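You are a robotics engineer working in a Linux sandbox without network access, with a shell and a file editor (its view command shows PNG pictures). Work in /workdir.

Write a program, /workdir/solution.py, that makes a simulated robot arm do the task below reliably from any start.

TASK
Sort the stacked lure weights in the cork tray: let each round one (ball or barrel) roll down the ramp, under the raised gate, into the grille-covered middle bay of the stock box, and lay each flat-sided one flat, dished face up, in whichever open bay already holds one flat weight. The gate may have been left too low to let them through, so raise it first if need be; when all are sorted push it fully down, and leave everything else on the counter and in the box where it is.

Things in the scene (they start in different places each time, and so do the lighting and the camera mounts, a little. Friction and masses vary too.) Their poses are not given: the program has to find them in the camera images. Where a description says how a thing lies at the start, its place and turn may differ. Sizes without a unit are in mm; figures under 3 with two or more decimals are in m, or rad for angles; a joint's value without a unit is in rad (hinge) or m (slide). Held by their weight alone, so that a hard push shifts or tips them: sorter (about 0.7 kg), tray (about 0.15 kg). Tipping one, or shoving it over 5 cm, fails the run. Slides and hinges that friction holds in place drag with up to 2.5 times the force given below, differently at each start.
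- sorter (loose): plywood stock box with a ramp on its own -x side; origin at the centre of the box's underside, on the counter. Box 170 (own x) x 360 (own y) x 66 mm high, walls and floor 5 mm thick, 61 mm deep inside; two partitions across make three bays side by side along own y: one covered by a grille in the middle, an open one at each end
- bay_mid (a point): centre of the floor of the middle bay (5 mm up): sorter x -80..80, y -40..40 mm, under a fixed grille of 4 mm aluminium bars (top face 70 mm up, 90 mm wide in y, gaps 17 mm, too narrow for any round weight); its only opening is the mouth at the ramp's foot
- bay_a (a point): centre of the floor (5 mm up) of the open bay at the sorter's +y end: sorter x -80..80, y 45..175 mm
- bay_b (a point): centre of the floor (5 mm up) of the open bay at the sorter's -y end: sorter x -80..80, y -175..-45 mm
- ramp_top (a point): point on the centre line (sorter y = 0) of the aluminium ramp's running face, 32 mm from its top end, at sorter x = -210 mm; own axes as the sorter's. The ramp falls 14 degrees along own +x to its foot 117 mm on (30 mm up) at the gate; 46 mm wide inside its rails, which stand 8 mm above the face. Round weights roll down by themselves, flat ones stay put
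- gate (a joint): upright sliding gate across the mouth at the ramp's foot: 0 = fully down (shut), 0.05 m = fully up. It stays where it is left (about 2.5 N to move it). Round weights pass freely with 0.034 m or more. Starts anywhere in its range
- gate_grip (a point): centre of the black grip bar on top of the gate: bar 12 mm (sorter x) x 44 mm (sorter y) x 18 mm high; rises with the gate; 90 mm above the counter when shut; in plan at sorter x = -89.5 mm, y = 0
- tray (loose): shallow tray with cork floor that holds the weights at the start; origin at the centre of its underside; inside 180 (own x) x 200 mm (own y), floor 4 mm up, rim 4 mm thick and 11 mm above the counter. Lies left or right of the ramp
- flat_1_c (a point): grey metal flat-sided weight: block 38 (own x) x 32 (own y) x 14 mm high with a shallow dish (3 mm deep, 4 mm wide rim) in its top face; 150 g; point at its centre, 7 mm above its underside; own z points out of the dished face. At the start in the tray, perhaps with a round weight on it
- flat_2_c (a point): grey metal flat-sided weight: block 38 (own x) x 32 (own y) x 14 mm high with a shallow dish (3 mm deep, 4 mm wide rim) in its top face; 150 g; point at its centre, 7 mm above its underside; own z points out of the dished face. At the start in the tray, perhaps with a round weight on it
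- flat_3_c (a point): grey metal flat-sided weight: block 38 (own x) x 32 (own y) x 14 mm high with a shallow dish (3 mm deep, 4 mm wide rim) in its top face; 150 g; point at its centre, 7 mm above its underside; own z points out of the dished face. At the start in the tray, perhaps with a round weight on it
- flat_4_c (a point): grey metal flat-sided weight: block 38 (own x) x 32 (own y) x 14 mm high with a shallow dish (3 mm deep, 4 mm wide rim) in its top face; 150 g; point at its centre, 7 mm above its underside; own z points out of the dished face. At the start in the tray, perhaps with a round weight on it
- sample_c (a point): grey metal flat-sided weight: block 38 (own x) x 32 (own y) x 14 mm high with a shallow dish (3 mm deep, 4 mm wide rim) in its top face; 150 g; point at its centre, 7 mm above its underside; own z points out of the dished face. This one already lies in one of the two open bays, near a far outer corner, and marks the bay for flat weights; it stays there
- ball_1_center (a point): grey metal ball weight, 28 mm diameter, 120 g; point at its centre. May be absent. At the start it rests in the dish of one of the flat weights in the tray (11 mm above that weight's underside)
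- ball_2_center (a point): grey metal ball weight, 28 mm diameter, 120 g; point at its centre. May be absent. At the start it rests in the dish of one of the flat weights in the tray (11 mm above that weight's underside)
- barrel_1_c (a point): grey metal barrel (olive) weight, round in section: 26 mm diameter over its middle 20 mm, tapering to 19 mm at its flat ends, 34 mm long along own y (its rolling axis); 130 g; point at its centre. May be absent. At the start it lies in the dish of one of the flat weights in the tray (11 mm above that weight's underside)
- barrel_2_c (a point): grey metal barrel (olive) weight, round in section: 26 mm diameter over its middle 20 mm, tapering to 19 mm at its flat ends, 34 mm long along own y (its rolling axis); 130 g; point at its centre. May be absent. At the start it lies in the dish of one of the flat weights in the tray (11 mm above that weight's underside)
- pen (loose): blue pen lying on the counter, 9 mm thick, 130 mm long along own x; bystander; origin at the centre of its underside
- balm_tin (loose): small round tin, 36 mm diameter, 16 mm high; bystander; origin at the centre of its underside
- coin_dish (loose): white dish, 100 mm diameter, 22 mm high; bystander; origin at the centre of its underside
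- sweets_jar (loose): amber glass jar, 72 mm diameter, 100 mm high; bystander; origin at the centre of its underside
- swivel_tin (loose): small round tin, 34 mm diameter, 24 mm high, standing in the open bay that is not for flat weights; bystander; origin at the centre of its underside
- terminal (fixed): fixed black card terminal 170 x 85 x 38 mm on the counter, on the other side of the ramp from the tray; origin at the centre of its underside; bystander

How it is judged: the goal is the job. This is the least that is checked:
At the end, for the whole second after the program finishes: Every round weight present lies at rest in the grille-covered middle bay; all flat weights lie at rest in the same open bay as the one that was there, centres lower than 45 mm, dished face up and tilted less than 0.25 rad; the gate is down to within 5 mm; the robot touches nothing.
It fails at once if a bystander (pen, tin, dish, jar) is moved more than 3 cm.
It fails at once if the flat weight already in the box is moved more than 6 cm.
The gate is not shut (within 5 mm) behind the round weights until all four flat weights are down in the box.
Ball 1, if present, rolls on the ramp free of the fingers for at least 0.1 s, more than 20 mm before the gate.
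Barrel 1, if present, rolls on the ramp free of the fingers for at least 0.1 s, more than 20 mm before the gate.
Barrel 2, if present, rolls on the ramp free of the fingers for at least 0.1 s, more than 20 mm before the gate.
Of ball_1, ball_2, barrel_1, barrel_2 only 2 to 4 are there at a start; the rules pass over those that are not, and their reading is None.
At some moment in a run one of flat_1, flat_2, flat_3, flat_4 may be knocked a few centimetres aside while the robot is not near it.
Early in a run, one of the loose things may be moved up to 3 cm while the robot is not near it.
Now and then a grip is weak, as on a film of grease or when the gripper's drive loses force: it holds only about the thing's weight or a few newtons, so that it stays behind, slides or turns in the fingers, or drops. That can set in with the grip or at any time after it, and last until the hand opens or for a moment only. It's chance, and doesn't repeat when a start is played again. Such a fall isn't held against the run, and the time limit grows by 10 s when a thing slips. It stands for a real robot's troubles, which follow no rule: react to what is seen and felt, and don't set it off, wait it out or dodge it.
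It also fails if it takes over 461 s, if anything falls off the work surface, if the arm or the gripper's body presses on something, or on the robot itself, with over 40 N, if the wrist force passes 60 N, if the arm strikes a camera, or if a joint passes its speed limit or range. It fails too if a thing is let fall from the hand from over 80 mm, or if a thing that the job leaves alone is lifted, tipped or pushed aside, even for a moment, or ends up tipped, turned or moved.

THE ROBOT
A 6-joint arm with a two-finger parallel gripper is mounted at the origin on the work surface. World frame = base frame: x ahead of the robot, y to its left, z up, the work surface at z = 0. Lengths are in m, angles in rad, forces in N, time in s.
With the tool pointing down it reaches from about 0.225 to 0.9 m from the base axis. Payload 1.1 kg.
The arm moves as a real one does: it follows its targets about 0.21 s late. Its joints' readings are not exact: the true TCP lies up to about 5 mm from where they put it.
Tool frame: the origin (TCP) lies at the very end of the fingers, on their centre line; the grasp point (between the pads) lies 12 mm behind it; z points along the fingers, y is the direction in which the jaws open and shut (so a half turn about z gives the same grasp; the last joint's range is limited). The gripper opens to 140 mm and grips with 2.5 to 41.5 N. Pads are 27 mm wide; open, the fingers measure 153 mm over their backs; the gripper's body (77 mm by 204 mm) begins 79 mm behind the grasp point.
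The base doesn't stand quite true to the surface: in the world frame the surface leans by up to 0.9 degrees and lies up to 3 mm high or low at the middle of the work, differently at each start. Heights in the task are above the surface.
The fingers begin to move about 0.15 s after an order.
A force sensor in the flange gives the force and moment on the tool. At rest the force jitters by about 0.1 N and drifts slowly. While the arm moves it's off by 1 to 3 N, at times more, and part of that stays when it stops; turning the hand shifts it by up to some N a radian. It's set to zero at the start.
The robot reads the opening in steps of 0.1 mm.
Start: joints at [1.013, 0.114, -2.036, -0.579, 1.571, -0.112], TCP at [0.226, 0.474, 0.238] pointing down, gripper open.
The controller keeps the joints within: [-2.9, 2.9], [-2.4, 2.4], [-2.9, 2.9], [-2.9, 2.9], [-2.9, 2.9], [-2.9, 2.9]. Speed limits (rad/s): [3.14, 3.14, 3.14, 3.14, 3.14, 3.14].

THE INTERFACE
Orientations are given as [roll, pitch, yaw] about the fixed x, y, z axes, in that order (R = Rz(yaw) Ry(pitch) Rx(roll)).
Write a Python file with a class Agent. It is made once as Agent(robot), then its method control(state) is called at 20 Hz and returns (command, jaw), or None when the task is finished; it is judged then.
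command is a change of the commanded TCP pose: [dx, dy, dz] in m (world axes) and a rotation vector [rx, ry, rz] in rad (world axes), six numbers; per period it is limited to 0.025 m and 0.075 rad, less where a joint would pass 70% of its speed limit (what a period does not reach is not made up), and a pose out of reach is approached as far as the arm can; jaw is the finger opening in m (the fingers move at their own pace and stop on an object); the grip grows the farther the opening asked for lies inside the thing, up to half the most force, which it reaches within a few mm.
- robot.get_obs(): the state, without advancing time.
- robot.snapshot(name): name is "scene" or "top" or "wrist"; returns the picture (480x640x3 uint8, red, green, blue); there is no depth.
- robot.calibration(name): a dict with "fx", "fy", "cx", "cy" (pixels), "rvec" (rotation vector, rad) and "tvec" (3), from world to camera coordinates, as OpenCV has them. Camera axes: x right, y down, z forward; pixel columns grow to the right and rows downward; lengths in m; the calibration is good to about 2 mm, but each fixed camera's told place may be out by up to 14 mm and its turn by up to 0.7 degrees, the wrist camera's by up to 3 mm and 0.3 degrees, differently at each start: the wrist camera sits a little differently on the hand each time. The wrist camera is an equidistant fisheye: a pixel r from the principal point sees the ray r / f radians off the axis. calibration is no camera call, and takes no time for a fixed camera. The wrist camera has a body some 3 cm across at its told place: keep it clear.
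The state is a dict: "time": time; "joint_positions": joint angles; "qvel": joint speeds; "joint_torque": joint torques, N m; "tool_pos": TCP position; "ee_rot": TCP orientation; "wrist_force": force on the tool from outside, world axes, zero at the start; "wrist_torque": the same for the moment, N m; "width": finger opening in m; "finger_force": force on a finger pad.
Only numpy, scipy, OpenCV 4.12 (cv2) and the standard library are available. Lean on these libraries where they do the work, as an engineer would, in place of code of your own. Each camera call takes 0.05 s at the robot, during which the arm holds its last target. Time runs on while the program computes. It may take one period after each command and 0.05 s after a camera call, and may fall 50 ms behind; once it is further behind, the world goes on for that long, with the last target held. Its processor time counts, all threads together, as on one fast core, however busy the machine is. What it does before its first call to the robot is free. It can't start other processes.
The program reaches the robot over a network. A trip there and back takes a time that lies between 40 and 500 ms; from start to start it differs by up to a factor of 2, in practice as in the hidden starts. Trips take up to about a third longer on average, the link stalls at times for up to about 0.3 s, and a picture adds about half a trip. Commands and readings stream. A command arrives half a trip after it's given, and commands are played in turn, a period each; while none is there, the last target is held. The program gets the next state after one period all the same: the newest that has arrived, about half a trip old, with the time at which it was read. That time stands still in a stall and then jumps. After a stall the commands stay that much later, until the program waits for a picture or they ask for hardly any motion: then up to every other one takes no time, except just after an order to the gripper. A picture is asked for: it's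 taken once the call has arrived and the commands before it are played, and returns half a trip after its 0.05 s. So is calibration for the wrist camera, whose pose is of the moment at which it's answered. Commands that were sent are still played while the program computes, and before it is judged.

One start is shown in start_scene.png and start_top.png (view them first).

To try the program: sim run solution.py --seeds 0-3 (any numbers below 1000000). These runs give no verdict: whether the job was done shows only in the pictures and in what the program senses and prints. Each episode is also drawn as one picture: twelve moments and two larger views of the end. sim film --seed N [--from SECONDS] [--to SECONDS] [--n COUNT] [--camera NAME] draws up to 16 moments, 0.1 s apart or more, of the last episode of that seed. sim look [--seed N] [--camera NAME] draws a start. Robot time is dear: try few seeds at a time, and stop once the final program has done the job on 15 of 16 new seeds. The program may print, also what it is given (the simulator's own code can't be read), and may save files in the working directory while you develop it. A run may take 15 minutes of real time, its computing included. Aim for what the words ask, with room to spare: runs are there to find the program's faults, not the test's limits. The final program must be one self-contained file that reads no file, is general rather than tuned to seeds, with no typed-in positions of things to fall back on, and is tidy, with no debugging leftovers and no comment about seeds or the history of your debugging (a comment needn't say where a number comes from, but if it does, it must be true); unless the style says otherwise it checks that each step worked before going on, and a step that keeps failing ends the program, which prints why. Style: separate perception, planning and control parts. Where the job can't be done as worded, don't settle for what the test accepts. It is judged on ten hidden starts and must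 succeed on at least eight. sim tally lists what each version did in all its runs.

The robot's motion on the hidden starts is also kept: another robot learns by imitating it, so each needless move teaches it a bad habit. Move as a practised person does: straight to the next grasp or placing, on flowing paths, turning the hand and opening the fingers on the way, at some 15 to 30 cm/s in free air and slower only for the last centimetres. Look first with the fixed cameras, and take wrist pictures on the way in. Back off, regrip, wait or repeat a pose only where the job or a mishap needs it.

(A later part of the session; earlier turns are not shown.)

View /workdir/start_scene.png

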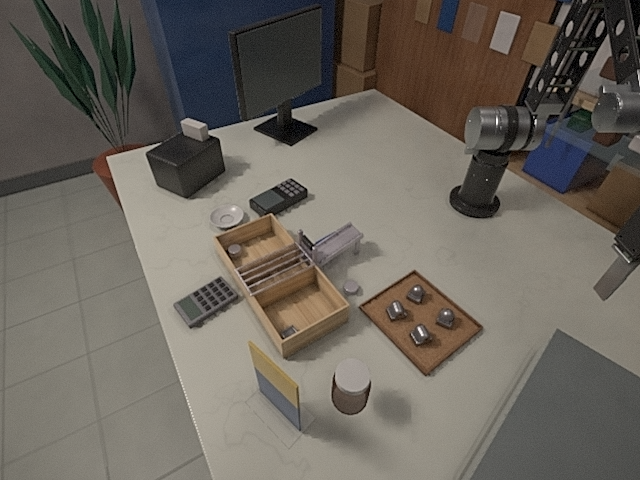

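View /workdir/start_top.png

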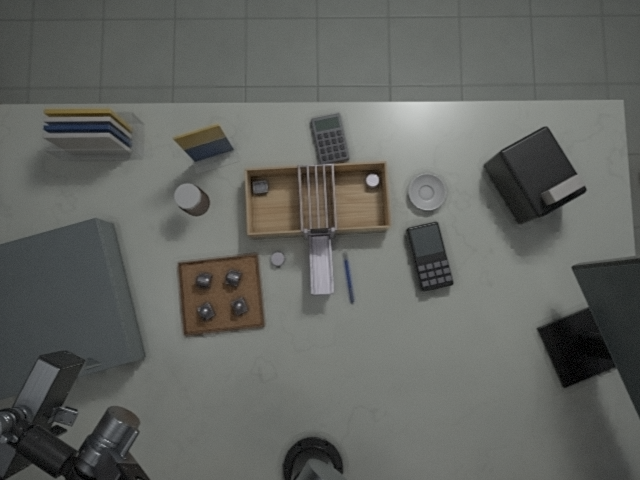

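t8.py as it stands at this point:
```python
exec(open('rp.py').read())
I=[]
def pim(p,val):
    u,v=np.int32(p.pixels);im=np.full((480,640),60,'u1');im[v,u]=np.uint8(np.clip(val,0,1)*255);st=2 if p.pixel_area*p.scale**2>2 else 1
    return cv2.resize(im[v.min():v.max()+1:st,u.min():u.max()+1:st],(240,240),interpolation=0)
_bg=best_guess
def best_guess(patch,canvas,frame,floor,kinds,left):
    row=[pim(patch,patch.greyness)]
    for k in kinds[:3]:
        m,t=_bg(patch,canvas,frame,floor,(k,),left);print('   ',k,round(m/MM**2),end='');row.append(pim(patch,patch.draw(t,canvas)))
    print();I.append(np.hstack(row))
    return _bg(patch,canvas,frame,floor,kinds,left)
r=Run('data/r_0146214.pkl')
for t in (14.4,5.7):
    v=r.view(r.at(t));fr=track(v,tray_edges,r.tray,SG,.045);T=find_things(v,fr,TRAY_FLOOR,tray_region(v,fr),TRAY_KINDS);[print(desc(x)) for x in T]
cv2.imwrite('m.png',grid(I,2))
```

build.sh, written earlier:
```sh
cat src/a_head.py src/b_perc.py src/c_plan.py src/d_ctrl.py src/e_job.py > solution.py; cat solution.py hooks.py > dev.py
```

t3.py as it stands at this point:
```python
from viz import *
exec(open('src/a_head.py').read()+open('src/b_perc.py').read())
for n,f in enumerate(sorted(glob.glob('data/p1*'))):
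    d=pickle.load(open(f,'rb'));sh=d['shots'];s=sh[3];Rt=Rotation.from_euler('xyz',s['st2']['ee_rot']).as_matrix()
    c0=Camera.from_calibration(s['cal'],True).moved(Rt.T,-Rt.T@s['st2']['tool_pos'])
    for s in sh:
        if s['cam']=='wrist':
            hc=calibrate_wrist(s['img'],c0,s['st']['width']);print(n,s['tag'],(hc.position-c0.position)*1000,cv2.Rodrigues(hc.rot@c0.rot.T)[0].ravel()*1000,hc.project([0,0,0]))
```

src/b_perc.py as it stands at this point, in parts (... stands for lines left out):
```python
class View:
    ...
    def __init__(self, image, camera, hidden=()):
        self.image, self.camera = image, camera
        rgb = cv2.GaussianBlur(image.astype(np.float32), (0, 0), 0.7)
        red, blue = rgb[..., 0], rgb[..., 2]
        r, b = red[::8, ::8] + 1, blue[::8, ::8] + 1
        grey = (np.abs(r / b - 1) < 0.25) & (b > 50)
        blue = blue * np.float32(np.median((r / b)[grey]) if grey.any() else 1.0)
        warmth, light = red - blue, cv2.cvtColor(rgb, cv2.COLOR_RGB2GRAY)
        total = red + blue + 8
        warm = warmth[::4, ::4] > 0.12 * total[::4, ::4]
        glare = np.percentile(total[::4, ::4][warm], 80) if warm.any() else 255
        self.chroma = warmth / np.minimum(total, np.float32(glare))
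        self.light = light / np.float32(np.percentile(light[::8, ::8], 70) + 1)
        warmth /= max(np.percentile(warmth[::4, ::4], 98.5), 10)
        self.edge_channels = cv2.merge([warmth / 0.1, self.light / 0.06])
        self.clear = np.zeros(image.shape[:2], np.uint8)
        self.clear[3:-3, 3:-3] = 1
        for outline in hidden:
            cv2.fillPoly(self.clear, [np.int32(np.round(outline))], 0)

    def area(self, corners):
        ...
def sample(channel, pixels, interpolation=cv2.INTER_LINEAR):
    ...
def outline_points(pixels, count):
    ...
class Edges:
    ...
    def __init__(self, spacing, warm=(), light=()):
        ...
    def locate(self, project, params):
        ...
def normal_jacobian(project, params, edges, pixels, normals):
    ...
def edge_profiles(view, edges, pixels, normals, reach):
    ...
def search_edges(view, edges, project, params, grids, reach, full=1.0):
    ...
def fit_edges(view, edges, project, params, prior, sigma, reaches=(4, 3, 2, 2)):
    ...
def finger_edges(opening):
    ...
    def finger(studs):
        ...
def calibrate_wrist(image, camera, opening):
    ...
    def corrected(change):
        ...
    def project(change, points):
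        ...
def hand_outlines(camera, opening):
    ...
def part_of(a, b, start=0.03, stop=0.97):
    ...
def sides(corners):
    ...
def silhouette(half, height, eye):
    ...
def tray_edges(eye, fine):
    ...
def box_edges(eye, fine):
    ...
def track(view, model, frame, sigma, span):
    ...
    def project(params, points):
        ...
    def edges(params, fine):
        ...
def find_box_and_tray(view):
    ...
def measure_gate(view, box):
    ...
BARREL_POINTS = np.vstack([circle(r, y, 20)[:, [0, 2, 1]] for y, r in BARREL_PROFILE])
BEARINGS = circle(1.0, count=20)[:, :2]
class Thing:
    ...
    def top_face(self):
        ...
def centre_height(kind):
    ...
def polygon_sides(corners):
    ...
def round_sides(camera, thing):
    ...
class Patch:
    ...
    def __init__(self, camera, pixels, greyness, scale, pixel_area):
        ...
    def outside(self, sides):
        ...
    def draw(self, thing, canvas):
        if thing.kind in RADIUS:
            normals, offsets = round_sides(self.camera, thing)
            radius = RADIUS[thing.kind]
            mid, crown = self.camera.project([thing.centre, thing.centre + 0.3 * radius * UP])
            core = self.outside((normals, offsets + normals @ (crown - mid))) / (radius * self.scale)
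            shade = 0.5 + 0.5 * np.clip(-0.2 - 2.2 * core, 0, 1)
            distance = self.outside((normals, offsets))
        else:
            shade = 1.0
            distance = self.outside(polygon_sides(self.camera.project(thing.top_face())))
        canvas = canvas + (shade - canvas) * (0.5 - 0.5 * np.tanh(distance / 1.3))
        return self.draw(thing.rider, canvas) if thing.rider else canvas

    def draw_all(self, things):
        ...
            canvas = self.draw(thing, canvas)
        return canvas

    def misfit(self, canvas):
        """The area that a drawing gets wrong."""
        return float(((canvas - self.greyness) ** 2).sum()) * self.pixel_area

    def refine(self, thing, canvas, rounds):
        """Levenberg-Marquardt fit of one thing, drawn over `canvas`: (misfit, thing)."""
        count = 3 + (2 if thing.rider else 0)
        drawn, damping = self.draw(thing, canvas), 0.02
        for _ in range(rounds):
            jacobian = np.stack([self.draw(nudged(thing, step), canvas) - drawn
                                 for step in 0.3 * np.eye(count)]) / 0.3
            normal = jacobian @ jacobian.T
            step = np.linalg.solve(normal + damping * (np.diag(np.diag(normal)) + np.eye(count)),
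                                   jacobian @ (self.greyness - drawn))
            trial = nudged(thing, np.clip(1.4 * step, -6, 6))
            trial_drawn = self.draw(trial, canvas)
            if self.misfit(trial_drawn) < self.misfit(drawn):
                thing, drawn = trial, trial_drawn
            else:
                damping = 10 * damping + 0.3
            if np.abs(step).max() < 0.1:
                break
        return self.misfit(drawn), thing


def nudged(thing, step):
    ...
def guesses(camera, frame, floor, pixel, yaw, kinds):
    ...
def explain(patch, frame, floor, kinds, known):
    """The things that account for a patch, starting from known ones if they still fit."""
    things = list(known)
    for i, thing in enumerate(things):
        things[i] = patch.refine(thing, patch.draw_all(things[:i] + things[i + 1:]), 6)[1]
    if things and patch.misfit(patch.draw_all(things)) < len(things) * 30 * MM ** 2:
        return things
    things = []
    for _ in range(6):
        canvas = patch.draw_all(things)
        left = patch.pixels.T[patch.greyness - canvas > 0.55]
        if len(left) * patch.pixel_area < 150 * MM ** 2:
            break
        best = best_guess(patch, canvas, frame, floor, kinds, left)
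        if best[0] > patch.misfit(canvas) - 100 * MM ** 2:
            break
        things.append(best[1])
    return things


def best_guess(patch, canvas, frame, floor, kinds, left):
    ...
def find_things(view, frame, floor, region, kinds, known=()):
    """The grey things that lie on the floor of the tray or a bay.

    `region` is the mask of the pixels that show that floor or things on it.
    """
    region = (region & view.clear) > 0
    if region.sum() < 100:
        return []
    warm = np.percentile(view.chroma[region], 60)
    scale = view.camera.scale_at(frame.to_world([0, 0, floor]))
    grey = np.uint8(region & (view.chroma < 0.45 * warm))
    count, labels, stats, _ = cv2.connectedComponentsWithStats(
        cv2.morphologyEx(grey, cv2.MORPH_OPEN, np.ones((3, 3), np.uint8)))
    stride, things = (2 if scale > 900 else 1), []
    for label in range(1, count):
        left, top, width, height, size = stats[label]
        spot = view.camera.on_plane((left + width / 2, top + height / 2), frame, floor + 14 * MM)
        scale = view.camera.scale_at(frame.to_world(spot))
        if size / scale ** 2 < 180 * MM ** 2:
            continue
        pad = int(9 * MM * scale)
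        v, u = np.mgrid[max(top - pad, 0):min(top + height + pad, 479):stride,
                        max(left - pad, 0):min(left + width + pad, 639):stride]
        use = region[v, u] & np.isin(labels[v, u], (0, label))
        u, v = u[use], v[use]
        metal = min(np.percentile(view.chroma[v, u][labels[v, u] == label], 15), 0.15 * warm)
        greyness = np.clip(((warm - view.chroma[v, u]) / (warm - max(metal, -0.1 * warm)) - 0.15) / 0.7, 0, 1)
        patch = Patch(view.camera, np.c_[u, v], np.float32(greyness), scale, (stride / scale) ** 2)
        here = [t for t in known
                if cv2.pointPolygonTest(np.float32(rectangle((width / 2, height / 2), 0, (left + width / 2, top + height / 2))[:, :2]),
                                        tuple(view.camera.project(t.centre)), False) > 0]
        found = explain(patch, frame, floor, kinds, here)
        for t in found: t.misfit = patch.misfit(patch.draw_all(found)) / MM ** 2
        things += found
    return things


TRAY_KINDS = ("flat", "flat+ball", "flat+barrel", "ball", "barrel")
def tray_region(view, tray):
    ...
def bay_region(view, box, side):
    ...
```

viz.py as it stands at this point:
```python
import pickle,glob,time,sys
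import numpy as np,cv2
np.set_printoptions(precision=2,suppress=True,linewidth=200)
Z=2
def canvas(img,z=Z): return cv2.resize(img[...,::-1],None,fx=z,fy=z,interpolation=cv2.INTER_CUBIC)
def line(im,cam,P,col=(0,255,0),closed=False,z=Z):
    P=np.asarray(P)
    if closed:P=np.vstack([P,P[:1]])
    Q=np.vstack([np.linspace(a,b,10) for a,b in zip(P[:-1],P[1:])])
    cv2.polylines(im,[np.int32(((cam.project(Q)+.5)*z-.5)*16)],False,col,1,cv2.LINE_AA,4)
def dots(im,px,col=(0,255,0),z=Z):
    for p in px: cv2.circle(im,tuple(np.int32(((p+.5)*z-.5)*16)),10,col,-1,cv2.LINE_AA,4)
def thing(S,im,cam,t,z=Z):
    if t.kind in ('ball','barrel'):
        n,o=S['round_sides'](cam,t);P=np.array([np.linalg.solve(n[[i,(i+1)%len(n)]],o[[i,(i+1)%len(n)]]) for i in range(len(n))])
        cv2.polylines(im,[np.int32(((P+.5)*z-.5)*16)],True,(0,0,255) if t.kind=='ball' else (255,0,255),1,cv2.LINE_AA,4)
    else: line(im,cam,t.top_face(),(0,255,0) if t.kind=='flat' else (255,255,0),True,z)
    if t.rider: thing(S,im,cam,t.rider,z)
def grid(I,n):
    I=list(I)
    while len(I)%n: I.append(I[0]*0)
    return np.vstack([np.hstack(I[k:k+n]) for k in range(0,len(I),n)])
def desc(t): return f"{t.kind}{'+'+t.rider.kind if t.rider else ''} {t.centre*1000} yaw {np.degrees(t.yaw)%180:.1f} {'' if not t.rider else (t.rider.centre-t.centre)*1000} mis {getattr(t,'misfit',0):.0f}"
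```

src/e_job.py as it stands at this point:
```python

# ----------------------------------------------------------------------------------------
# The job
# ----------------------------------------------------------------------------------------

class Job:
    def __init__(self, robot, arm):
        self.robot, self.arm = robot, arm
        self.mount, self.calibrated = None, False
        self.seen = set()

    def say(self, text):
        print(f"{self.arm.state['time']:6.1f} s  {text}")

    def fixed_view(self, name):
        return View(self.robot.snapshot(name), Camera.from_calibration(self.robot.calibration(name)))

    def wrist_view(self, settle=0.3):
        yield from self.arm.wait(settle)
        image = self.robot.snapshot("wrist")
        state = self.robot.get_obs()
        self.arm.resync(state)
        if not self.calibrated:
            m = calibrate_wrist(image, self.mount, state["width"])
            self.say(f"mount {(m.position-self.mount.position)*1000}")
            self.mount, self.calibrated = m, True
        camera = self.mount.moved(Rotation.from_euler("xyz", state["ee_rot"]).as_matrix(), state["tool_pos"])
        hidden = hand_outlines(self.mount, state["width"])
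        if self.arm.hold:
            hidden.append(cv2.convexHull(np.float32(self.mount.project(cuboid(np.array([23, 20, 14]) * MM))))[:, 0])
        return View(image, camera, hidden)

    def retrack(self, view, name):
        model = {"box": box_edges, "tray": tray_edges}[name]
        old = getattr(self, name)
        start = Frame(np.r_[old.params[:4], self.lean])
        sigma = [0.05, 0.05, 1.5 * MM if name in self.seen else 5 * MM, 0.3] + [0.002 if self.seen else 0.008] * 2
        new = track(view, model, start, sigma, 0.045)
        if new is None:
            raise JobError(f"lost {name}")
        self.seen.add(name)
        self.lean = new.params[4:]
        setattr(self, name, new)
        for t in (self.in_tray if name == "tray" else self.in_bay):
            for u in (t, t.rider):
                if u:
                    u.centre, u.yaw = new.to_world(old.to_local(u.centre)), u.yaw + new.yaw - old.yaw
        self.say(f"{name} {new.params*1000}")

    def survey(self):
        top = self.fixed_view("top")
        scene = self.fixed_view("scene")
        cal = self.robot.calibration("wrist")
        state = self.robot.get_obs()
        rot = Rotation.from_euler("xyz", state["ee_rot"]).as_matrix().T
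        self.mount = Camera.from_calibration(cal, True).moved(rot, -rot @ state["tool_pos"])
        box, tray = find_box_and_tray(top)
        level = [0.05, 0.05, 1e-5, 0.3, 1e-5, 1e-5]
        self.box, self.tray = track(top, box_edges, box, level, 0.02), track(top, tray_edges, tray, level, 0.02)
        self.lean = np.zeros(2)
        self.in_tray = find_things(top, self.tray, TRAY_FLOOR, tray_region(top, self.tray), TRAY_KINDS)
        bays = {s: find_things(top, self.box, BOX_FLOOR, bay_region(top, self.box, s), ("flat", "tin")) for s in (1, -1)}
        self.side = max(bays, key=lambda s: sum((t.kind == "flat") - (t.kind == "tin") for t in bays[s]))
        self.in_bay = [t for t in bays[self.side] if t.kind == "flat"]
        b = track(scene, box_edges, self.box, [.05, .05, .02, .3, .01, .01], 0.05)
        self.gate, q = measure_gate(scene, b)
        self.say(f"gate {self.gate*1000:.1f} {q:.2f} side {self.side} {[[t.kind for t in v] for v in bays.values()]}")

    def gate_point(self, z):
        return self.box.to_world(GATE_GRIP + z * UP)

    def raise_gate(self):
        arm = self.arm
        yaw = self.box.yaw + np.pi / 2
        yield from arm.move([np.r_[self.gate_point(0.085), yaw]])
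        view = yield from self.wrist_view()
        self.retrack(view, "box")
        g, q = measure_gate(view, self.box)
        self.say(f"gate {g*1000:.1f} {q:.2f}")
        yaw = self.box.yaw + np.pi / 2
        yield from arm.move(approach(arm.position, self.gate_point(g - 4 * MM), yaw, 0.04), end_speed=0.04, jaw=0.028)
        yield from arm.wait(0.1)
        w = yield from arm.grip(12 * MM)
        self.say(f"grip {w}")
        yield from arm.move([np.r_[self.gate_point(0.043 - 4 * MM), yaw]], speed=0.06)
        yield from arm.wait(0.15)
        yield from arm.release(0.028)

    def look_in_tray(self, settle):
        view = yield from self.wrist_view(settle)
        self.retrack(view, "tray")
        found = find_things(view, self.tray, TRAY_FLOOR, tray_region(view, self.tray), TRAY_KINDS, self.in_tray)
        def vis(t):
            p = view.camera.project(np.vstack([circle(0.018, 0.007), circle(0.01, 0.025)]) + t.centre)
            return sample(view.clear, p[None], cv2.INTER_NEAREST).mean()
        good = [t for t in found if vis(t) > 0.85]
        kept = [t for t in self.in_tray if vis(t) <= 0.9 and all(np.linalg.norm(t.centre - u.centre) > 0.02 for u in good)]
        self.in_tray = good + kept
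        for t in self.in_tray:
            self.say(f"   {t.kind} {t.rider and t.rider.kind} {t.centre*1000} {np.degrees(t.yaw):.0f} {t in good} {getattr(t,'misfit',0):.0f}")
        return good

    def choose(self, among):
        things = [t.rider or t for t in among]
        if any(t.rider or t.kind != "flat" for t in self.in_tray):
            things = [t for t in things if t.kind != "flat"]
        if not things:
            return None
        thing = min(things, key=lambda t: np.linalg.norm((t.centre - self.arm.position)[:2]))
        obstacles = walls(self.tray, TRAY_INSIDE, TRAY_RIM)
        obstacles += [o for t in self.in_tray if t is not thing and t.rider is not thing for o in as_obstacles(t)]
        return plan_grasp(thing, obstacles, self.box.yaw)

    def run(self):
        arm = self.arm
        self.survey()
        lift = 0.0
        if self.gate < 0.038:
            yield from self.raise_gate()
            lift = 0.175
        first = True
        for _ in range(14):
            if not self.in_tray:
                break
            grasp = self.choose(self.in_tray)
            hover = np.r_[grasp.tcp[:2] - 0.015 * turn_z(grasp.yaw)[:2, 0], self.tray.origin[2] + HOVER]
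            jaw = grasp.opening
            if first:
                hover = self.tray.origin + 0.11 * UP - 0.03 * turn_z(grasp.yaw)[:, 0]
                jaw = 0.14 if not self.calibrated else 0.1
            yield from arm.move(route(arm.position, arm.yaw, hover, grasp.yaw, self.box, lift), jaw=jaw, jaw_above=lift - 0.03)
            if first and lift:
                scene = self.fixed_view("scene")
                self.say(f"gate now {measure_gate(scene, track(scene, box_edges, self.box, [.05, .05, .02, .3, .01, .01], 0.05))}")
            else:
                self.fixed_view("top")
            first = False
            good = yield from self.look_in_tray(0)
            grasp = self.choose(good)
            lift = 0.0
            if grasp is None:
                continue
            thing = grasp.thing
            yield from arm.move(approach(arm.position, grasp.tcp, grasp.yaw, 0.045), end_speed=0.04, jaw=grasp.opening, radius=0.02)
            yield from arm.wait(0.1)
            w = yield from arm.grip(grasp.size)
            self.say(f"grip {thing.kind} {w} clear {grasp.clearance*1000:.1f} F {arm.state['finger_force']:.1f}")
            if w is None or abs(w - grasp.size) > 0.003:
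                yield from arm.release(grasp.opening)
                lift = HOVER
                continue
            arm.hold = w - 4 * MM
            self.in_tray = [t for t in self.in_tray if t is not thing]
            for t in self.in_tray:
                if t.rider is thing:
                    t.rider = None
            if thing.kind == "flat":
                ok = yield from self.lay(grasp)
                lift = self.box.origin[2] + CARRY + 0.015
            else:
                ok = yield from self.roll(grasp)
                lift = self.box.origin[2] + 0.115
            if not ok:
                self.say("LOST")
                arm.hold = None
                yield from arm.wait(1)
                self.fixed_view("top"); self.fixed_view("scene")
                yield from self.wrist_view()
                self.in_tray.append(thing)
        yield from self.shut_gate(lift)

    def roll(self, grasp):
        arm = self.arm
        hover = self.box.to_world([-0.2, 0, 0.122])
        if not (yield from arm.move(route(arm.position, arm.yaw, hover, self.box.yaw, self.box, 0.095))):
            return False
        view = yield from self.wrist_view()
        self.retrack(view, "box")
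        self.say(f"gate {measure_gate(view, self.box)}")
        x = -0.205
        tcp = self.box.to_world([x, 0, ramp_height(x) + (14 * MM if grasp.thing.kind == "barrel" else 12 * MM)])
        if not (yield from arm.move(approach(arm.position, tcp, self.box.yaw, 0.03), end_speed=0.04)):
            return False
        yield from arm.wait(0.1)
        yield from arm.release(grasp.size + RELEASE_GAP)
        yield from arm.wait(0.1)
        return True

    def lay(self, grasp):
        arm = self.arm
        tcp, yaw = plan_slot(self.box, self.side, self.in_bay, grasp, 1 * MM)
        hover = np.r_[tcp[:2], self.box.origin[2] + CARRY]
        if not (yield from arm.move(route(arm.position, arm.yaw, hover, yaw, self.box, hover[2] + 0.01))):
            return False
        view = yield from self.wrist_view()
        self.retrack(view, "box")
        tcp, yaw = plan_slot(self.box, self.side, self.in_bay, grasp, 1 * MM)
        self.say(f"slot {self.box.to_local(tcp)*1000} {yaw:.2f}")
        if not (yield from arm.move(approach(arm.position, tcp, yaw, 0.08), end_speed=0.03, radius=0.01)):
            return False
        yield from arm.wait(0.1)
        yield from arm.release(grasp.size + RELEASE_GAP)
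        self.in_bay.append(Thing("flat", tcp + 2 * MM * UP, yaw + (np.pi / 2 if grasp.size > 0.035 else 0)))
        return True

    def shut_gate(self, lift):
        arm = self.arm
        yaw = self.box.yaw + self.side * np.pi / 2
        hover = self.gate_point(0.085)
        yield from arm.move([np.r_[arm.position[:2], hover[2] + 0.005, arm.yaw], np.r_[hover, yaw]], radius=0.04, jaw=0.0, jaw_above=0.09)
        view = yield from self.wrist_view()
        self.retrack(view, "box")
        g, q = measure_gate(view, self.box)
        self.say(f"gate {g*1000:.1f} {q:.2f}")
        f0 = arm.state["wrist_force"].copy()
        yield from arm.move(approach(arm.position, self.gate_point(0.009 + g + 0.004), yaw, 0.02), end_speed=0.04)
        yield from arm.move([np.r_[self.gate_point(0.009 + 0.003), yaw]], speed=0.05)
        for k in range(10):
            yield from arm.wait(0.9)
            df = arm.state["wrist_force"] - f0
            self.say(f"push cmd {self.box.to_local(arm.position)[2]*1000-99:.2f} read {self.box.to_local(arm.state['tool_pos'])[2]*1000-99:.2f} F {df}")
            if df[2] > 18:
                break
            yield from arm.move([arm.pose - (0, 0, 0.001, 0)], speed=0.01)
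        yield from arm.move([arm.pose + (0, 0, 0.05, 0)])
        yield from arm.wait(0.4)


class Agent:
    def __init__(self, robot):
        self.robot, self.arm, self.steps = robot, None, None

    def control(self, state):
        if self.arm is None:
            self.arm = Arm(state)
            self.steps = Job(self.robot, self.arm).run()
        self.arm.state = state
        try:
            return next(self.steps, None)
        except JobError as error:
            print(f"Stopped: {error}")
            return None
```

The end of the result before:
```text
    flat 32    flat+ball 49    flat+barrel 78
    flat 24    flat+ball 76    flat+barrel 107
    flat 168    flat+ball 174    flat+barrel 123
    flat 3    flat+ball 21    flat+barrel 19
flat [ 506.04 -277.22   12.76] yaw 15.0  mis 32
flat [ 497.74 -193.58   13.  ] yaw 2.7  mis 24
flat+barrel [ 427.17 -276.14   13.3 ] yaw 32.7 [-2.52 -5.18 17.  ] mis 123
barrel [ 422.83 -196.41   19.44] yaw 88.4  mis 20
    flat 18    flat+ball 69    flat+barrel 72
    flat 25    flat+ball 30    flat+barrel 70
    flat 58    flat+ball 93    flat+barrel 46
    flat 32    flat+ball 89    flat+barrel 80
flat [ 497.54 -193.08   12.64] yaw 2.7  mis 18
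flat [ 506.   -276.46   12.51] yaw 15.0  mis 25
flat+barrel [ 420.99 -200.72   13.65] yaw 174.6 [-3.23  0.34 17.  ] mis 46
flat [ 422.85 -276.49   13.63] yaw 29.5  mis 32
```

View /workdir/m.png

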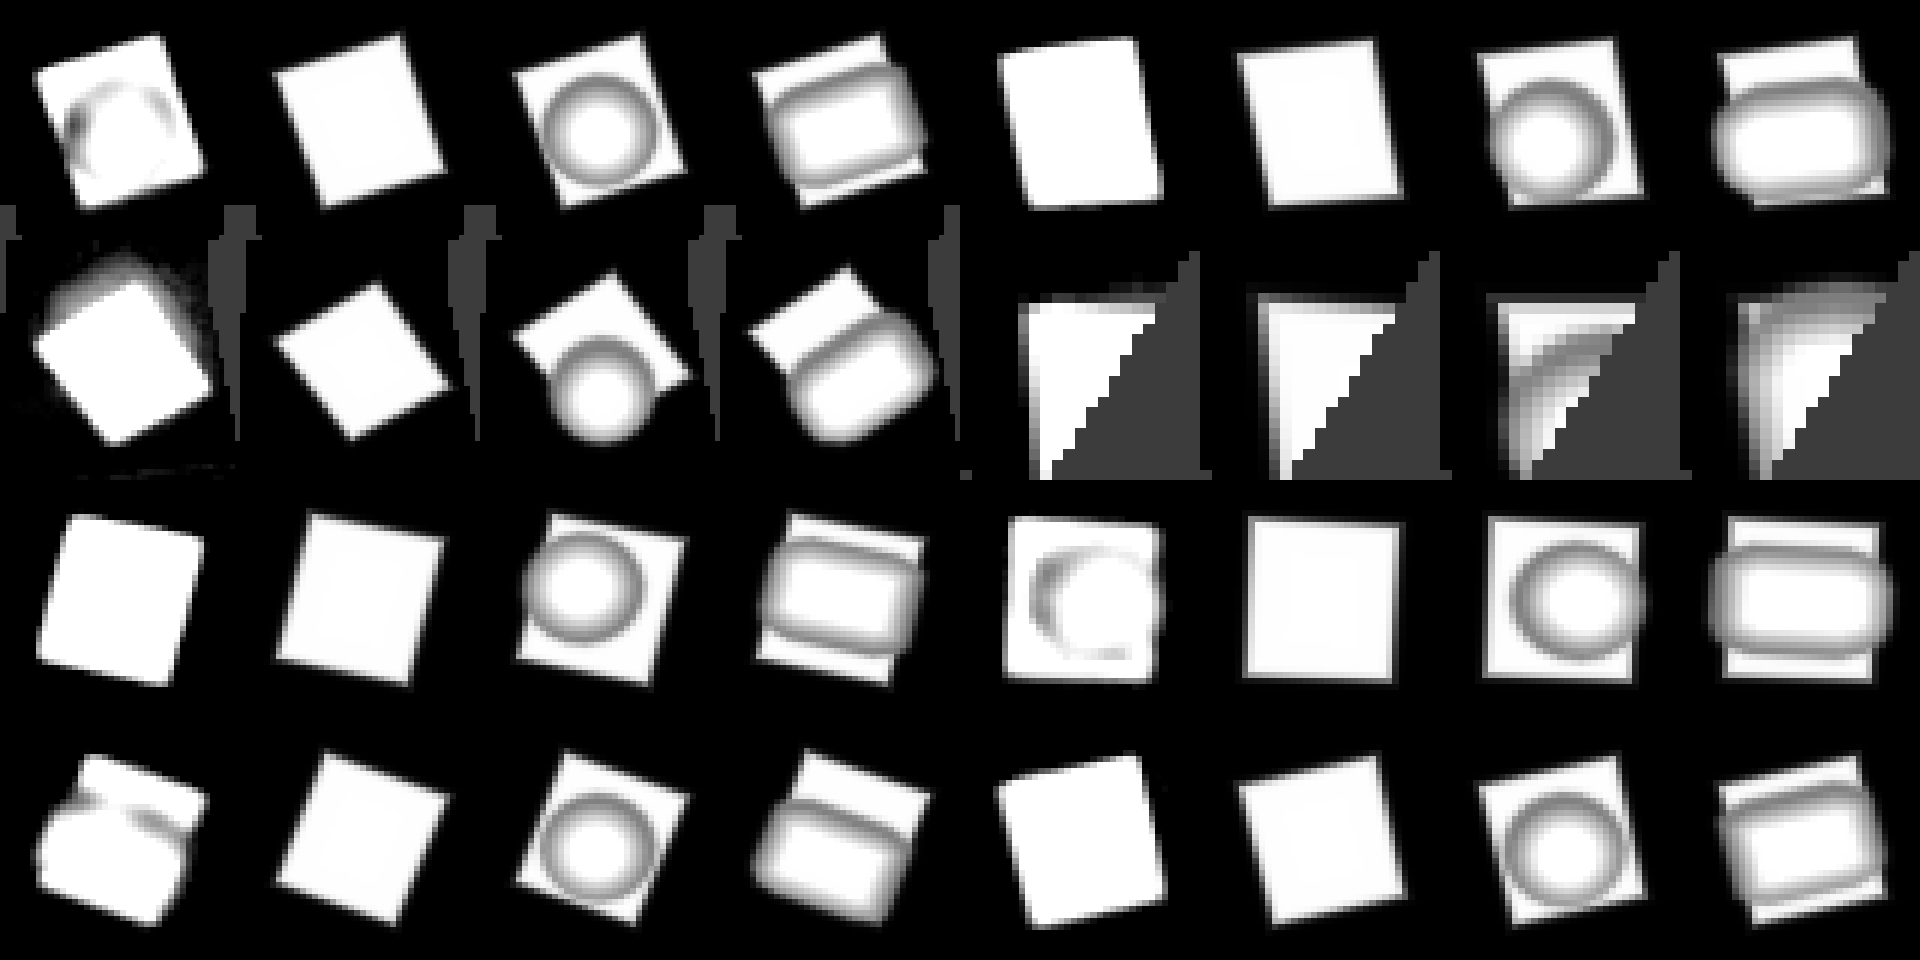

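```bash
cd /workdir; python3 - <<'E'
s=open('src/b_perc.py').read()
s=s.replace("""np.clip(((warm - view.chroma[v, u]) / (warm - max(metal, -0.1 * warm)) - 0.15) / 0.7, 0, 1)""","""np.clip((warm - view.chroma[v, u]) / (warm - metal), 0, 1)""")
s=s.replace("metal = min(np.percentile(view.chroma[v, u][labels[v, u] == label], 15), 0.15 * warm)","metal = min(np.percentile(view.chroma[v, u][labels[v, u] == label], 30), 0.15 * warm)")
s=s.replace("shade = 0.5 + 0.5 * np.clip","shade = 0.58 + 0.38 * np.clip")
s=s.replace("""        glare = np.percentile(total[::4, ::4][warm], 80) if warm.any() else 255
        self.chroma = warmth / np.minimum(total, np.float32(glare))
""","""        glare = np.percentile(total[::4, ::4][warm], 80) if warm.any() else 255
        self.chroma = warmth / np.where(warmth > 0, np.minimum(total, np.float32(glare)), total)
""")
s=s.replace("""            shade = 1.0
            distance = self.outside(polygon_sides(self.camera.project(thing.top_face())))
""","""            face = thing.top_face()
            top, bottom = self.camera.project([face, face - 2 * centre_height(thing.kind) * UP])
            normals, offsets = polygon_sides(top)
            flanks = self.outside((normals, np.maximum(offsets, (bottom @ normals.T).max(0)))) < 0
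            canvas = np.where(flanks, np.maximum(canvas, np.minimum(self.greyness, 0.3)), canvas)
            shade, distance = 1.0, self.outside((normals, offsets))
""")
s=s.replace("""    def refine(self""","""    def mottle(self, thing):
        \"\"\"How unevenly grey a flat weight's top is; a round weight on it mirrors the floor.\"\"\"
        sides = polygon_sides(self.camera.project(thing.top_face()))
        inside = self.greyness[self.outside(sides) < -max(2.5 * MM * self.scale, 2.5)]
        return 1 - np.percentile(inside, 6) if len(inside) > 15 else 0.0

    def refine(self""")
s=s.replace("        for t in found: t.misfit","        for t in found: t.mottle = patch.mottle(t)\n        for t in found: t.misfit")
open('src/b_perc.py','w').write(s)
s=open('viz.py').read()
s=s.replace("mis {getattr(t,'misfit',0):.0f}","mis {getattr(t,'misfit',0):.0f} mot {getattr(t,'mottle',0):.2f}")
open('viz.py','w').write(s)
E
sh build.sh; cat > t9.py <<'E'
exec(open('rp.py').read())
for f in sys.argv[1:]:
  r=Run(f);print(f)
  for x in r.shots:
    if x['cam']=='wrist' and np.linalg.norm((x['st']['tool_pos']-r.tray.origin)[:2])<.11 and x['st']['width']>.04:
      v=r.view(x);fr=track(v,tray_edges,r.tray,SG,.045);T=find_things(v,fr,TRAY_FLOOR,tray_region(v,fr),TRAY_KINDS)
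      print('%5.1f'%x['st']['time'],' | '.join('%-11s %4.0f %4.0f m%3.0f %.2f'%(t.kind+('+'+t.rider.kind if t.rider else ''),*t.centre[:2]*1000,t.misfit,t.mottle) for t in sorted(T,key=lambda t:tuple(fr.to_local(t.centre)[:2]>0))))
E
python3 t9.py data/r_*; python3 t8.py
```

```text
data/r_0146214.pkl
  5.7 flat         422 -277 m 17 0.02 | flat+barrel  420 -200 m 29 0.37 | flat+ball    506 -277 m 18 0.36 | flat         498 -193 m 10 0.02
 14.4 flat         422 -277 m 96 0.01 | barrel       422 -197 m 11 1.00 | flat+ball    506 -277 m 27 0.35 | flat         497 -193 m  7 0.02
 23.3 flat         422 -277 m 17 0.01 | flat         420 -200 m 12 0.01 | flat         506 -277 m 10 0.01 | flat         497 -193 m  7 0.02
 32.2 flat         421 -201 m 85 0.03 | flat         506 -277 m  9 0.02 | flat         497 -193 m 10 0.02
 36.1 flat         420 -200 m 17 0.01 | flat         506 -276 m 13 0.02 | flat         498 -192 m 10 0.01
 44.5 flat         506 -277 m 11 0.02 | flat         498 -193 m 12 0.01
 52.8 flat         506 -277 m 20 0.01
data/r_0197013.pkl
 12.8 flat         406  140 m 12 0.02 | flat+ball    402  223 m 19 0.47 | flat+barrel  481  138 m 25 0.40 | flat         488  216 m 11 0.02
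 21.9 flat         406  140 m 12 0.02 | flat         402  223 m  9 0.02 | flat+barrel  481  139 m 22 0.30 | flat         488  217 m  9 0.01
 30.4 flat         406  140 m 11 0.02 | flat         402  223 m  9 0.01 | flat         481  139 m 11 0.02 | flat         488  217 m  9 0.01
 40.0 flat         402  223 m 14 0.02 | flat         488  216 m  9 0.02
 49.7 flat         406  140 m 14 0.01 | flat         402  224 m 11 0.01
 59.4 flat         402  223 m  9 0.03
    flat 45    flat+ball 27    flat+barrel 51
    flat 7    flat+ball 41    flat+barrel 79
    flat 96    flat+ball 128    flat+barrel 98
    flat 2    flat+ball 17    flat+barrel 10
flat+ball [ 505.82 -277.07   12.74] yaw 15.4 [ 0.53  0.16 18.  ] mis 27 mot 0.35
flat [ 497.47 -193.21   13.  ] yaw 2.8  mis 7 mot 0.02
flat [ 422.37 -276.91   13.35] yaw 29.9  mis 96 mot 0.01
barrel [ 422.36 -196.62   19.44] yaw 88.7  mis 11 mot 1.00
    flat 10    flat+ball 50    flat+barrel 49
    flat 38    flat+ball 18    flat+barrel 54
    flat 64    flat+ball 70    flat+barrel 29
    flat 17    flat+ball 50    flat+barrel 49
flat [ 497.62 -192.96   12.64] yaw 2.9  mis 10 mot 0.02
flat+ball [ 506.17 -276.61   12.52] yaw 14.9 [ 0.06 -0.25 18.  ] mis 18 mot 0.36
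flat+barrel [ 420.18 -200.46   13.64] yaw 174.7 [-0.85 -0.12 17.  ] mis 29 mot 0.37
flat [ 422.48 -276.68   13.63] yaw 29.6  mis 17 mot 0.02
```

```bash
cd /workdir; python3 - <<'E'
s=open('src/b_perc.py').read()
s=s.replace("""        return self.misfit(drawn), thing

""","""        return self.misfit(drawn) + self.doubt(thing), thing

""")
s=s.replace("""    def refine(self""","""    def doubt(self, thing):
        \"\"\"Extra misfit for a bare flat weight with a mottled top, and less for an even one.\"\"\"
        if thing.kind != "flat" or thing.rider or not self.camera.fisheye:
            return 0.0
        return np.interp(self.mottle(thing), (0.08, 0.22), (-60, 40)) * MM ** 2

    def refine(self""")
s=s.replace("""    if things and patch.misfit(patch.draw_all(things)) < len(things) * 30 * MM ** 2:
        return things
""","""    if (things and patch.misfit(patch.draw_all(things)) < len(things) * 40 * MM ** 2
            and all(t.kind == "flat" and (patch.mottle(t) > 0.15) == bool(t.rider) for t in things)):
        return things
""")
open('src/b_perc.py','w').write(s)
s=open('src/e_job.py').read()
s=s.replace('''            self.say(f"   {t.kind} {t.rider and t.rider.kind} {t.centre*1000} {np.degrees(t.yaw):.0f} {t in good} {getattr(t,'misfit',0):.0f}")''','''            pass
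        self.say(" | ".join(f"{t.kind}{'+'+t.rider.kind if t.rider else ''} {t.centre[0]*1000:.0f} {t.centre[1]*1000:.0f}{'' if t in good else '?'} m{getattr(t,'misfit',0):.0f}" for t in self.in_tray))''')
s=s.replace('        self.say(f"{name} {new.params*1000}")\n','        if np.linalg.norm((new.origin-old.origin)[:2])>.003: self.say(f"{name} {new.params*1000}")\n')
s=s.replace('''        self.say(f"slot {self.box.to_local(tcp)*1000} {yaw:.2f}")\n''','')
s=s.replace("self.gate_point(0.009 + g + 0.004)","self.gate_point(0.009 + 0.052)").replace("self.gate_point(0.009 + 0.003)","self.gate_point(0.009 - 0.0005)").replace("df[2] > 18","df[2] > 11")
s=s.replace("if self.gate < 0.038:","if self.gate < 0.043:")
open('src/e_job.py','w').write(s)
E
sh build.sh; sim run dev.py --seeds 6-11 > o.txt; cat o.txt
```

```text
seed 6: ran (94.95 s, 1.0 s of it while the program computed)
  peaks (forces smoothed over 0.04 s; joint_speed as a share of its limit): {'wrist_N': 12.83, 'joint_speed': 0.43}
  printed:
       0.0 s  gate 6.0 0.27 side -1 [['tin'], ['flat']]
       5.8 s  mount [-0.8 -1.6  2.1]
       5.8 s  gate 3.0 0.35
       7.7 s  grip 0.011952
      11.5 s  gate now (np.float64(0.045), np.float64(0.37860504374046144))
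      12.9 s  tray [458.3 219.6   2.  -11.5   5.2   8.9]
      12.9 s  flat+ball 495 172 m22 | flat+barrel 500 258 m28 | flat+ball 422 181 m27 | flat+barrel 416 267 m23
      14.9 s  grip barrel 0.03384 clear 37.4 F 20.7
      17.8 s  gate (np.float64(0.045), np.float64(0.28626804200643763))
      21.8 s  flat+barrel 500 258 m41 | flat+ball 495 172 m26 | flat 415 268 m12
      23.7 s  grip ball 0.026928 clear 37.5 F 20.8
      26.1 s  gate (np.float64(0.043), np.float64(0.29184678714684215))
      30.5 s  flat+barrel 500 257 m22 | flat 496 172 m8 | flat 415 267? m12
      32.2 s  grip barrel 0.03384 clear 1000.0 F 20.7
      35.0 s  gate (np.float64(0.043), np.float64(0.28553441339051294))
      39.0 s  flat 500 258 m11 | flat 495 172 m17 | flat 415 267 m16
      40.8 s  grip flat 0.031824 clear 22.0 F 20.7
      49.3 s  flat 501 257 m18 | flat 415 267? m16
      51.1 s  grip flat 0.031824 clear 27.5 F 20.7
      59.9 s  flat+ball 425 192 m43 | flat 416 267 m15
      62.1 s  grip ball 0.026928 clear 1000.0 F 20.8
      64.6 s  gate (np.float64(0.043), np.float64(0.30142540426755016))
      68.9 s  flat 424 193 m23 | flat 415 268? m15
      70.6 s  grip flat 0.031824 clear 19.7 F 20.7
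      79.5 s  flat 416 267 m13
      81.3 s  grip flat 0.031824 clear 20.1 F 20.8
      89.5 s  gate -1.0 0.16
      92.2 s  push cmd -0.50 read 0.80 F [-6.3  0.1 11.1]
    data/r_0478325.pkl
seed 7: ran (87.73 s, 0.7 s of it while the program computed)
  peaks (forces smoothed over 0.04 s; joint_speed as a share of its limit): {'wrist_N': 16.19, 'joint_speed': 0.35}
  printed:
       0.0 s  gate 23.0 0.38 side -1 [['tin'], ['flat']]
       5.6 s  mount [-0.8 -0.1  0.6]
       5.6 s  gate 19.0 0.37
       7.5 s  grip 0.011952
      11.1 s  gate now (np.float64(0.045), np.float64(0.39512216222217583))
      12.5 s  tray [ 401.9 -363.4   -6.2   -8.4   12.    -5.4]
      12.5 s  flat+barrel 444 -321 m23 | flat+ball 440 -405 m20 | flat+ball 365 -319 m17 | flat 360 -406 m9
      14.6 s  grip ball 0.026928 clear 49.8 F 20.8
      17.6 s  box [638.2  17.6  -1.2 -31.4  12.3  -5.3]
      17.6 s  gate (np.float64(0.0), np.float64(0.29273773341706544))
      22.3 s  flat+barrel 444 -322 m23 | flat+ball 440 -406 m16 | flat 365 -320 m7 | flat 360 -407? m9
      24.0 s  grip barrel 0.03384 clear 37.2 F 20.7
      27.1 s  gate (np.float64(0.002), np.float64(0.2755334881852245))
      32.1 s  flat 443 -322 m10 | flat+ball 432 -410 m16 | flat 360 -407 m8 | flat 364 -319? m7
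      33.8 s  grip ball 0.026928 clear 1000.0 F 20.8
      37.2 s  gate (np.float64(0.0), np.float64(0.2787748231190045))
      41.9 s  flat 444 -322 m8 | flat 433 -410 m7 | flat 365 -320 m7 | flat 360 -407? m8
      43.7 s  grip flat 0.031824 clear 26.1 F 20.6
      46.9 s  box [628.2  15.8  -0.3 -34.1  13.1  -1.5]
      52.2 s  flat 433 -409 m8 | flat 365 -319 m11 | flat 361 -406 m7
      54.0 s  grip flat 0.031824 clear 22.8 F 20.7
      62.5 s  flat 432 -410 m10 | flat 360 -406 m8
      64.3 s  grip flat 0.031824 clear 22.3 F 20.7
      72.9 s  flat 360 -406 m11
      74.6 s  grip flat 0.031824 clear 23.5 F 20.6
      82.3 s  gate -3.0 0.22
      85.0 s  push cmd -0.50 read 1.11 F [-7.  -0.5 12.8]
    data/r_0287147.pkl
seed 8: ran (103.02 s, 0.85 s of it while the program computed)
  peaks (forces smoothed over 0.04 s; joint_speed as a share of its limit): {'wrist_N': 17.04, 'joint_speed': 0.43}
  printed:
       0.0 s  gate 22.0 0.38 side 1 [['flat'], ['tin']]
       5.7 s  mount [-0.   0.5  0.7]
       5.7 s  box [638.3  39.8  -4.3  41.2  -0.8   5.1]
       5.7 s  gate 23.0 0.35
       7.6 s  grip 0.011952
      11.2 s  gate now (np.float64(0.040999999999999995), np.float64(0.30153235073668294))
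      12.7 s  tray [412.3 300.9  -2.2  -8.3  -1.2   6.4]
      12.7 s  flat+barrel 450 256 m25 | flat+barrel 451 342 m22 | flat+ball 369 262 m22 | flat 373 346 m14
      14.9 s  grip ball 0.026928 clear 47.0 F 20.9
      17.7 s  gate (np.float64(0.043), np.float64(0.35126521229867946))
      22.1 s  flat+barrel 450 256 m21 | flat+barrel 451 353 m31 | flat 368 262? m22 | flat 373 346? m14
      23.9 s  grip barrel 0.03384 clear 47.9 F 20.7
      26.6 s  gate (np.float64(0.041999999999999996), np.float64(0.35683466567410976))
      31.3 s  flat+barrel 452 352 m21 | flat 450 256 m28 | flat 374 345 m9 | flat 369 261? m22
      33.0 s  grip barrel 0.03384 clear 1000.0 F 20.6
      34.1 s  LOST
      40.2 s  flat+barrel 452 353 m20 | flat 450 256 m29 | flat 373 345 m9 | flat 369 262? m22
      42.0 s  grip barrel 0.03384 clear 1000.0 F 20.8
      45.0 s  gate (np.float64(0.041999999999999996), np.float64(0.3378176367627513))
      49.4 s  flat 449 257 m13 | flat 451 354 m12 | flat 373 346? m9 | flat 368 262? m22
      51.2 s  grip flat 0.031824 clear 23.1 F 20.7
      52.2 s  LOST
      58.3 s  flat 449 256 m15 | flat 451 354 m12 | flat 373 346? m9 | flat 368 262? m22
      60.2 s  grip flat 0.031824 clear 22.7 F 20.7
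      68.2 s  flat 452 353 m11 | flat 373 345 m9 | flat 369 262? m22
      70.0 s  grip flat 0.031824 clear 15.6 F 20.6
      78.1 s  flat 373 346 m12 | flat 368 262 m12
      79.9 s  grip flat 0.031824 clear 21.7 F 20.7
      87.9 s  flat 374 346 m14
      89.6 s  grip flat 0.031824 clear 23.4 F 20.7
      97.6 s  gate -3.0 0.19
     100.2 s  push cmd -0.50 read 1.10 F [-8.3 -0.9 14.2]
    data/r_0598287.pkl
seed 9: ran (96.94 s, 1.12 s of it while the program computed)
  peaks (forces smoothed over 0.04 s; joint_speed as a share of its limit): {'wrist_N': 16.46, 'joint_speed': 0.34}
  printed:
       0.0 s  gate 7.0 0.35 side -1 [['tin'], ['flat']]
       5.6 s  mount [-0.6 -1.9  0.6]
       5.6 s  box [672.5 -17.6  -5.5  41.6   0.5  10.7]
       5.6 s  gate 2.0 0.24
       7.5 s  grip 0.011952
      10.7 s  gate now (np.float64(0.048), np.float64(0.3880932081356691))
      12.1 s  tray [447.9 248.6  -2.7 392.1  -0.2  11.3]
      12.1 s  flat+barrel 473 308 m32 | flat+barrel 503 231 m15 | flat+ball 397 272 m20 | flat+ball 428 201 m26
      14.4 s  grip ball 0.026928 clear 32.4 F 20.8
      17.0 s  gate (np.float64(0.045), np.float64(0.26621164987281243))
      21.3 s  barrel 479 368 m86 | flat+barrel 473 309 m51 | flat+barrel 503 231 m15 | flat+ball 397 272 m33 | flat 428 200? m26
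      23.1 s  grip barrel 0.03384 clear 27.5 F 20.7
      25.9 s  gate (np.float64(0.045), np.float64(0.2765324308938978))
      30.3 s  flat 503 232 m9 | flat+barrel 473 309 m42 | flat 428 200 m6 | flat+ball 397 272 m19
      32.0 s  grip ball 0.026928 clear 41.4 F 20.8
      34.9 s  gate (np.float64(0.045), np.float64(0.2686239959160147))
      39.4 s  flat+barrel 473 308 m19 | flat 504 231 m5 | flat 428 200? m6 | flat 397 272? m19
      41.1 s  grip barrel 0.03384 clear 1000.0 F 20.7
      44.2 s  gate (np.float64(0.045), np.float64(0.27551580650206275))
      48.3 s  flat 503 232 m15 | flat 431 331 m224 | flat 427 201 m9 | flat 396 273 m27
      50.1 s  grip flat 0.031824 clear 30.1 F 20.7
      58.6 s  flat 431 333 m191 | flat 503 232 m9 | flat 396 272 m12
      60.4 s  grip flat 0.031824 clear 22.0 F 20.6
      69.1 s  flat 431 333 m90 | flat 397 272 m14
      70.9 s  grip flat 0.031824 clear 17.5 F 20.7
      80.3 s  flat 432 333 m94
      82.1 s  grip flat 0.038016 clear 3.0 F 20.6
      86.0 s  box [672.6  -2.6  -4.3  39.2  -4.6  13.5]
      90.3 s  box [673.2 -16.3  -4.8  41.4  -5.2  12.8]
      90.3 s  gate 23.0 0.25
      93.1 s  push cmd -0.50 read 0.88 F [-5.8  1.   9. ]
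      94.2 s  push cmd -1.50 read 0.79 F [-8.2  0.9 13.9]
    data/r_0053555.pkl
seed 10: ran (82.8 s, 0.57 s of it while the program computed)
  peaks (forces smoothed over 0.04 s; joint_speed as a share of its limit): {'wrist_N': 33.93, 'joint_speed': 0.25}
  printed:
       0.0 s  gate 40.0 0.35 side 1 [['flat'], ['tin']]
       5.3 s  mount [ 1.   1.  -1.6]
       5.3 s  box [635.9 -84.7  -3.3 -47.2   7.9   6.8]
       5.3 s  gate 38.0 0.34
       6.9 s  grip 0.011952
       9.9 s  gate now (np.float64(0.041999999999999996), np.float64(0.3555405811392343))
      11.0 s  tray [ 402.8 -308.1   -0.6   91.1    8.2    8.1]
      11.0 s  flat+barrel 452 -349 m18 | flat+barrel 439 -264 m18 | flat 368 -351 m6 | flat 361 -273 m22
      12.9 s  grip barrel 0.03384 clear 36.3 F 20.8
      15.2 s  box [633.1 -81.8  -2.2 -48.8   8.5   8.9]
      15.2 s  gate (np.float64(0.040999999999999995), np.float64(0.31559870677949464))
      19.3 s  flat 439 -265 m28 | flat 401 -282 m28 | flat+barrel 451 -350 m19 | flat 368 -351 m7 | flat 361 -274? m22
      21.0 s  grip barrel 0.03384 clear 1000.0 F 20.9
      23.6 s  gate (np.float64(0.04), np.float64(0.31107165195983083))
      27.3 s  flat 452 -350 m7 | flat 441 -265 m17 | flat 369 -351 m7 | flat 402 -282? m28
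      28.9 s  grip flat 0.031824 clear 4.4 F 20.7
      31.9 s  box [622.2 -83.2  -2.2 -46.4   7.7  11.4]
      37.0 s  flat 452 -350 m7 | flat 400 -282 m10 | flat 369 -351 m6
      38.6 s  grip flat 0.031824 clear 26.3 F 20.8
      41.7 s  box [635.1 -83.5  -2.3 -47.4   7.5  14. ]
      46.7 s  flat 451 -350 m11 | flat 368 -351 m7
      48.3 s  grip flat 0.031824 clear 24.5 F 20.5
      56.7 s  flat 368 -350 m6
      58.4 s  grip flat 0.031824 clear 28.5 F 20.6
      62.4 s  box [ 635.7 -100.7   -2.3  -46.8    8.    14.1]
      66.6 s  box [ 631.4 -147.4   -2.7  -46.9    8.1   13.8]
      66.6 s  gate -3.0 0.00
      69.6 s  push cmd -0.50 read -0.22 F [-0.3 -0.3  0.4]
      70.7 s  push cmd -1.50 read -1.39 F [ 0.2 -0.8  0.4]
      71.9 s  push cmd -2.50 read -2.40 F [-0.1 -0.5  0.1]
      73.0 s  push cmd -3.50 read -3.40 F [-0.2 -0.6  0.4]
      74.2 s  push cmd -4.50 read -4.40 F [-0.4 -0.5  0.4]
      75.3 s  push cmd -5.50 read -5.39 F [-0.6 -1.1 -0. ]
      76.5 s  push cmd -6.50 read -6.39 F [-0.7 -0.6  0.1]
      77.6 s  push cmd -7.50 read -7.40 F [-0.4 -0.6  0.2]
      78.8 s  push cmd -8.50 read -8.39 F [-0.7  0.1 -0.1]
      79.9 s  push cmd -9.50 read -9.40 F [-0.4 -0.3 -0.5]
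    data/r_0479422.pkl
seed 11: ran (77.17 s, 0.72 s of it while the program computed)
  peaks (forces smoothed over 0.04 s; joint_speed as a share of its limit): {'wrist_N': 15.31, 'joint_speed': 0.42}
  printed:
       0.0 s  gate 25.0 0.36 side 1 [['flat'], ['tin']]
       5.1 s  mount [ 1.5 -1.3 -0.9]
       5.1 s  box [629.2 -82.1  -5.8 -63.    1.4  -2. ]
       5.1 s  gate 15.0 0.28
       6.8 s  grip 0.011952
      10.5 s  gate now (np.float64(0.044), np.float64(0.34978463021028827))
      11.5 s  tray [ 435.9  247.3   -7.4 -173.     0.8   -1.6]
      11.5 s  flat+ball 466 199 m22 | flat 484 280 m11 | flat 385 208 m20 | flat+barrel 404 300 m23
      13.3 s  grip barrel 0.03384 clear 71.6 F 20.7
      14.2 s  LOST
      18.7 s  flat 484 279 m10 | flat+ball 466 199 m21 | flat+barrel 404 300 m13 | flat 385 208 m12
      20.3 s  grip ball 0.026928 clear 59.1 F 20.8
      22.9 s  gate (np.float64(0.038), np.float64(0.28475948112899835))
      27.2 s  flat 467 199 m14 | flat 485 280 m16 | flat 386 208 m17 | flat+barrel 413 303 m19
      28.9 s  grip barrel 0.03384 clear 1000.0 F 20.7
      31.9 s  gate (np.float64(0.038), np.float64(0.2905888002111726))
      35.8 s  flat 484 280 m9 | flat 466 199 m10 | flat 412 303 m11 | flat 385 208 m11
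      37.4 s  grip flat 0.031824 clear 26.2 F 20.8
      44.7 s  flat 485 279 m13 | flat 413 302? m11 | flat 386 208? m11
      46.4 s  grip flat 0.031824 clear 24.3 F 20.8
      53.8 s  flat 412 303 m13 | flat 385 208 m15
      55.4 s  grip flat 0.031824 clear 20.1 F 20.7
      62.9 s  flat 412 303 m12
      64.5 s  grip flat 0.031824 clear 18.6 F 20.7
      71.9 s  gate 50.0 0.17
      74.6 s  push cmd -0.50 read 0.88 F [-9.3  0.6 12.6]
    data/r_0084051.pkl
seed 6 drawn, picture: /workdir/pics/film_12_6.png
seed 7 drawn, picture: /workdir/pics/film_12_7.png
seed 8 drawn, picture: /workdir/pics/film_12_8.png
seed 9 drawn, picture: /workdir/pics/film_12_9.png
seed 10 drawn, picture: /workdir/pics/film_12_10.png
seed 11 drawn, picture: /workdir/pics/film_12_11.png
6 run
```

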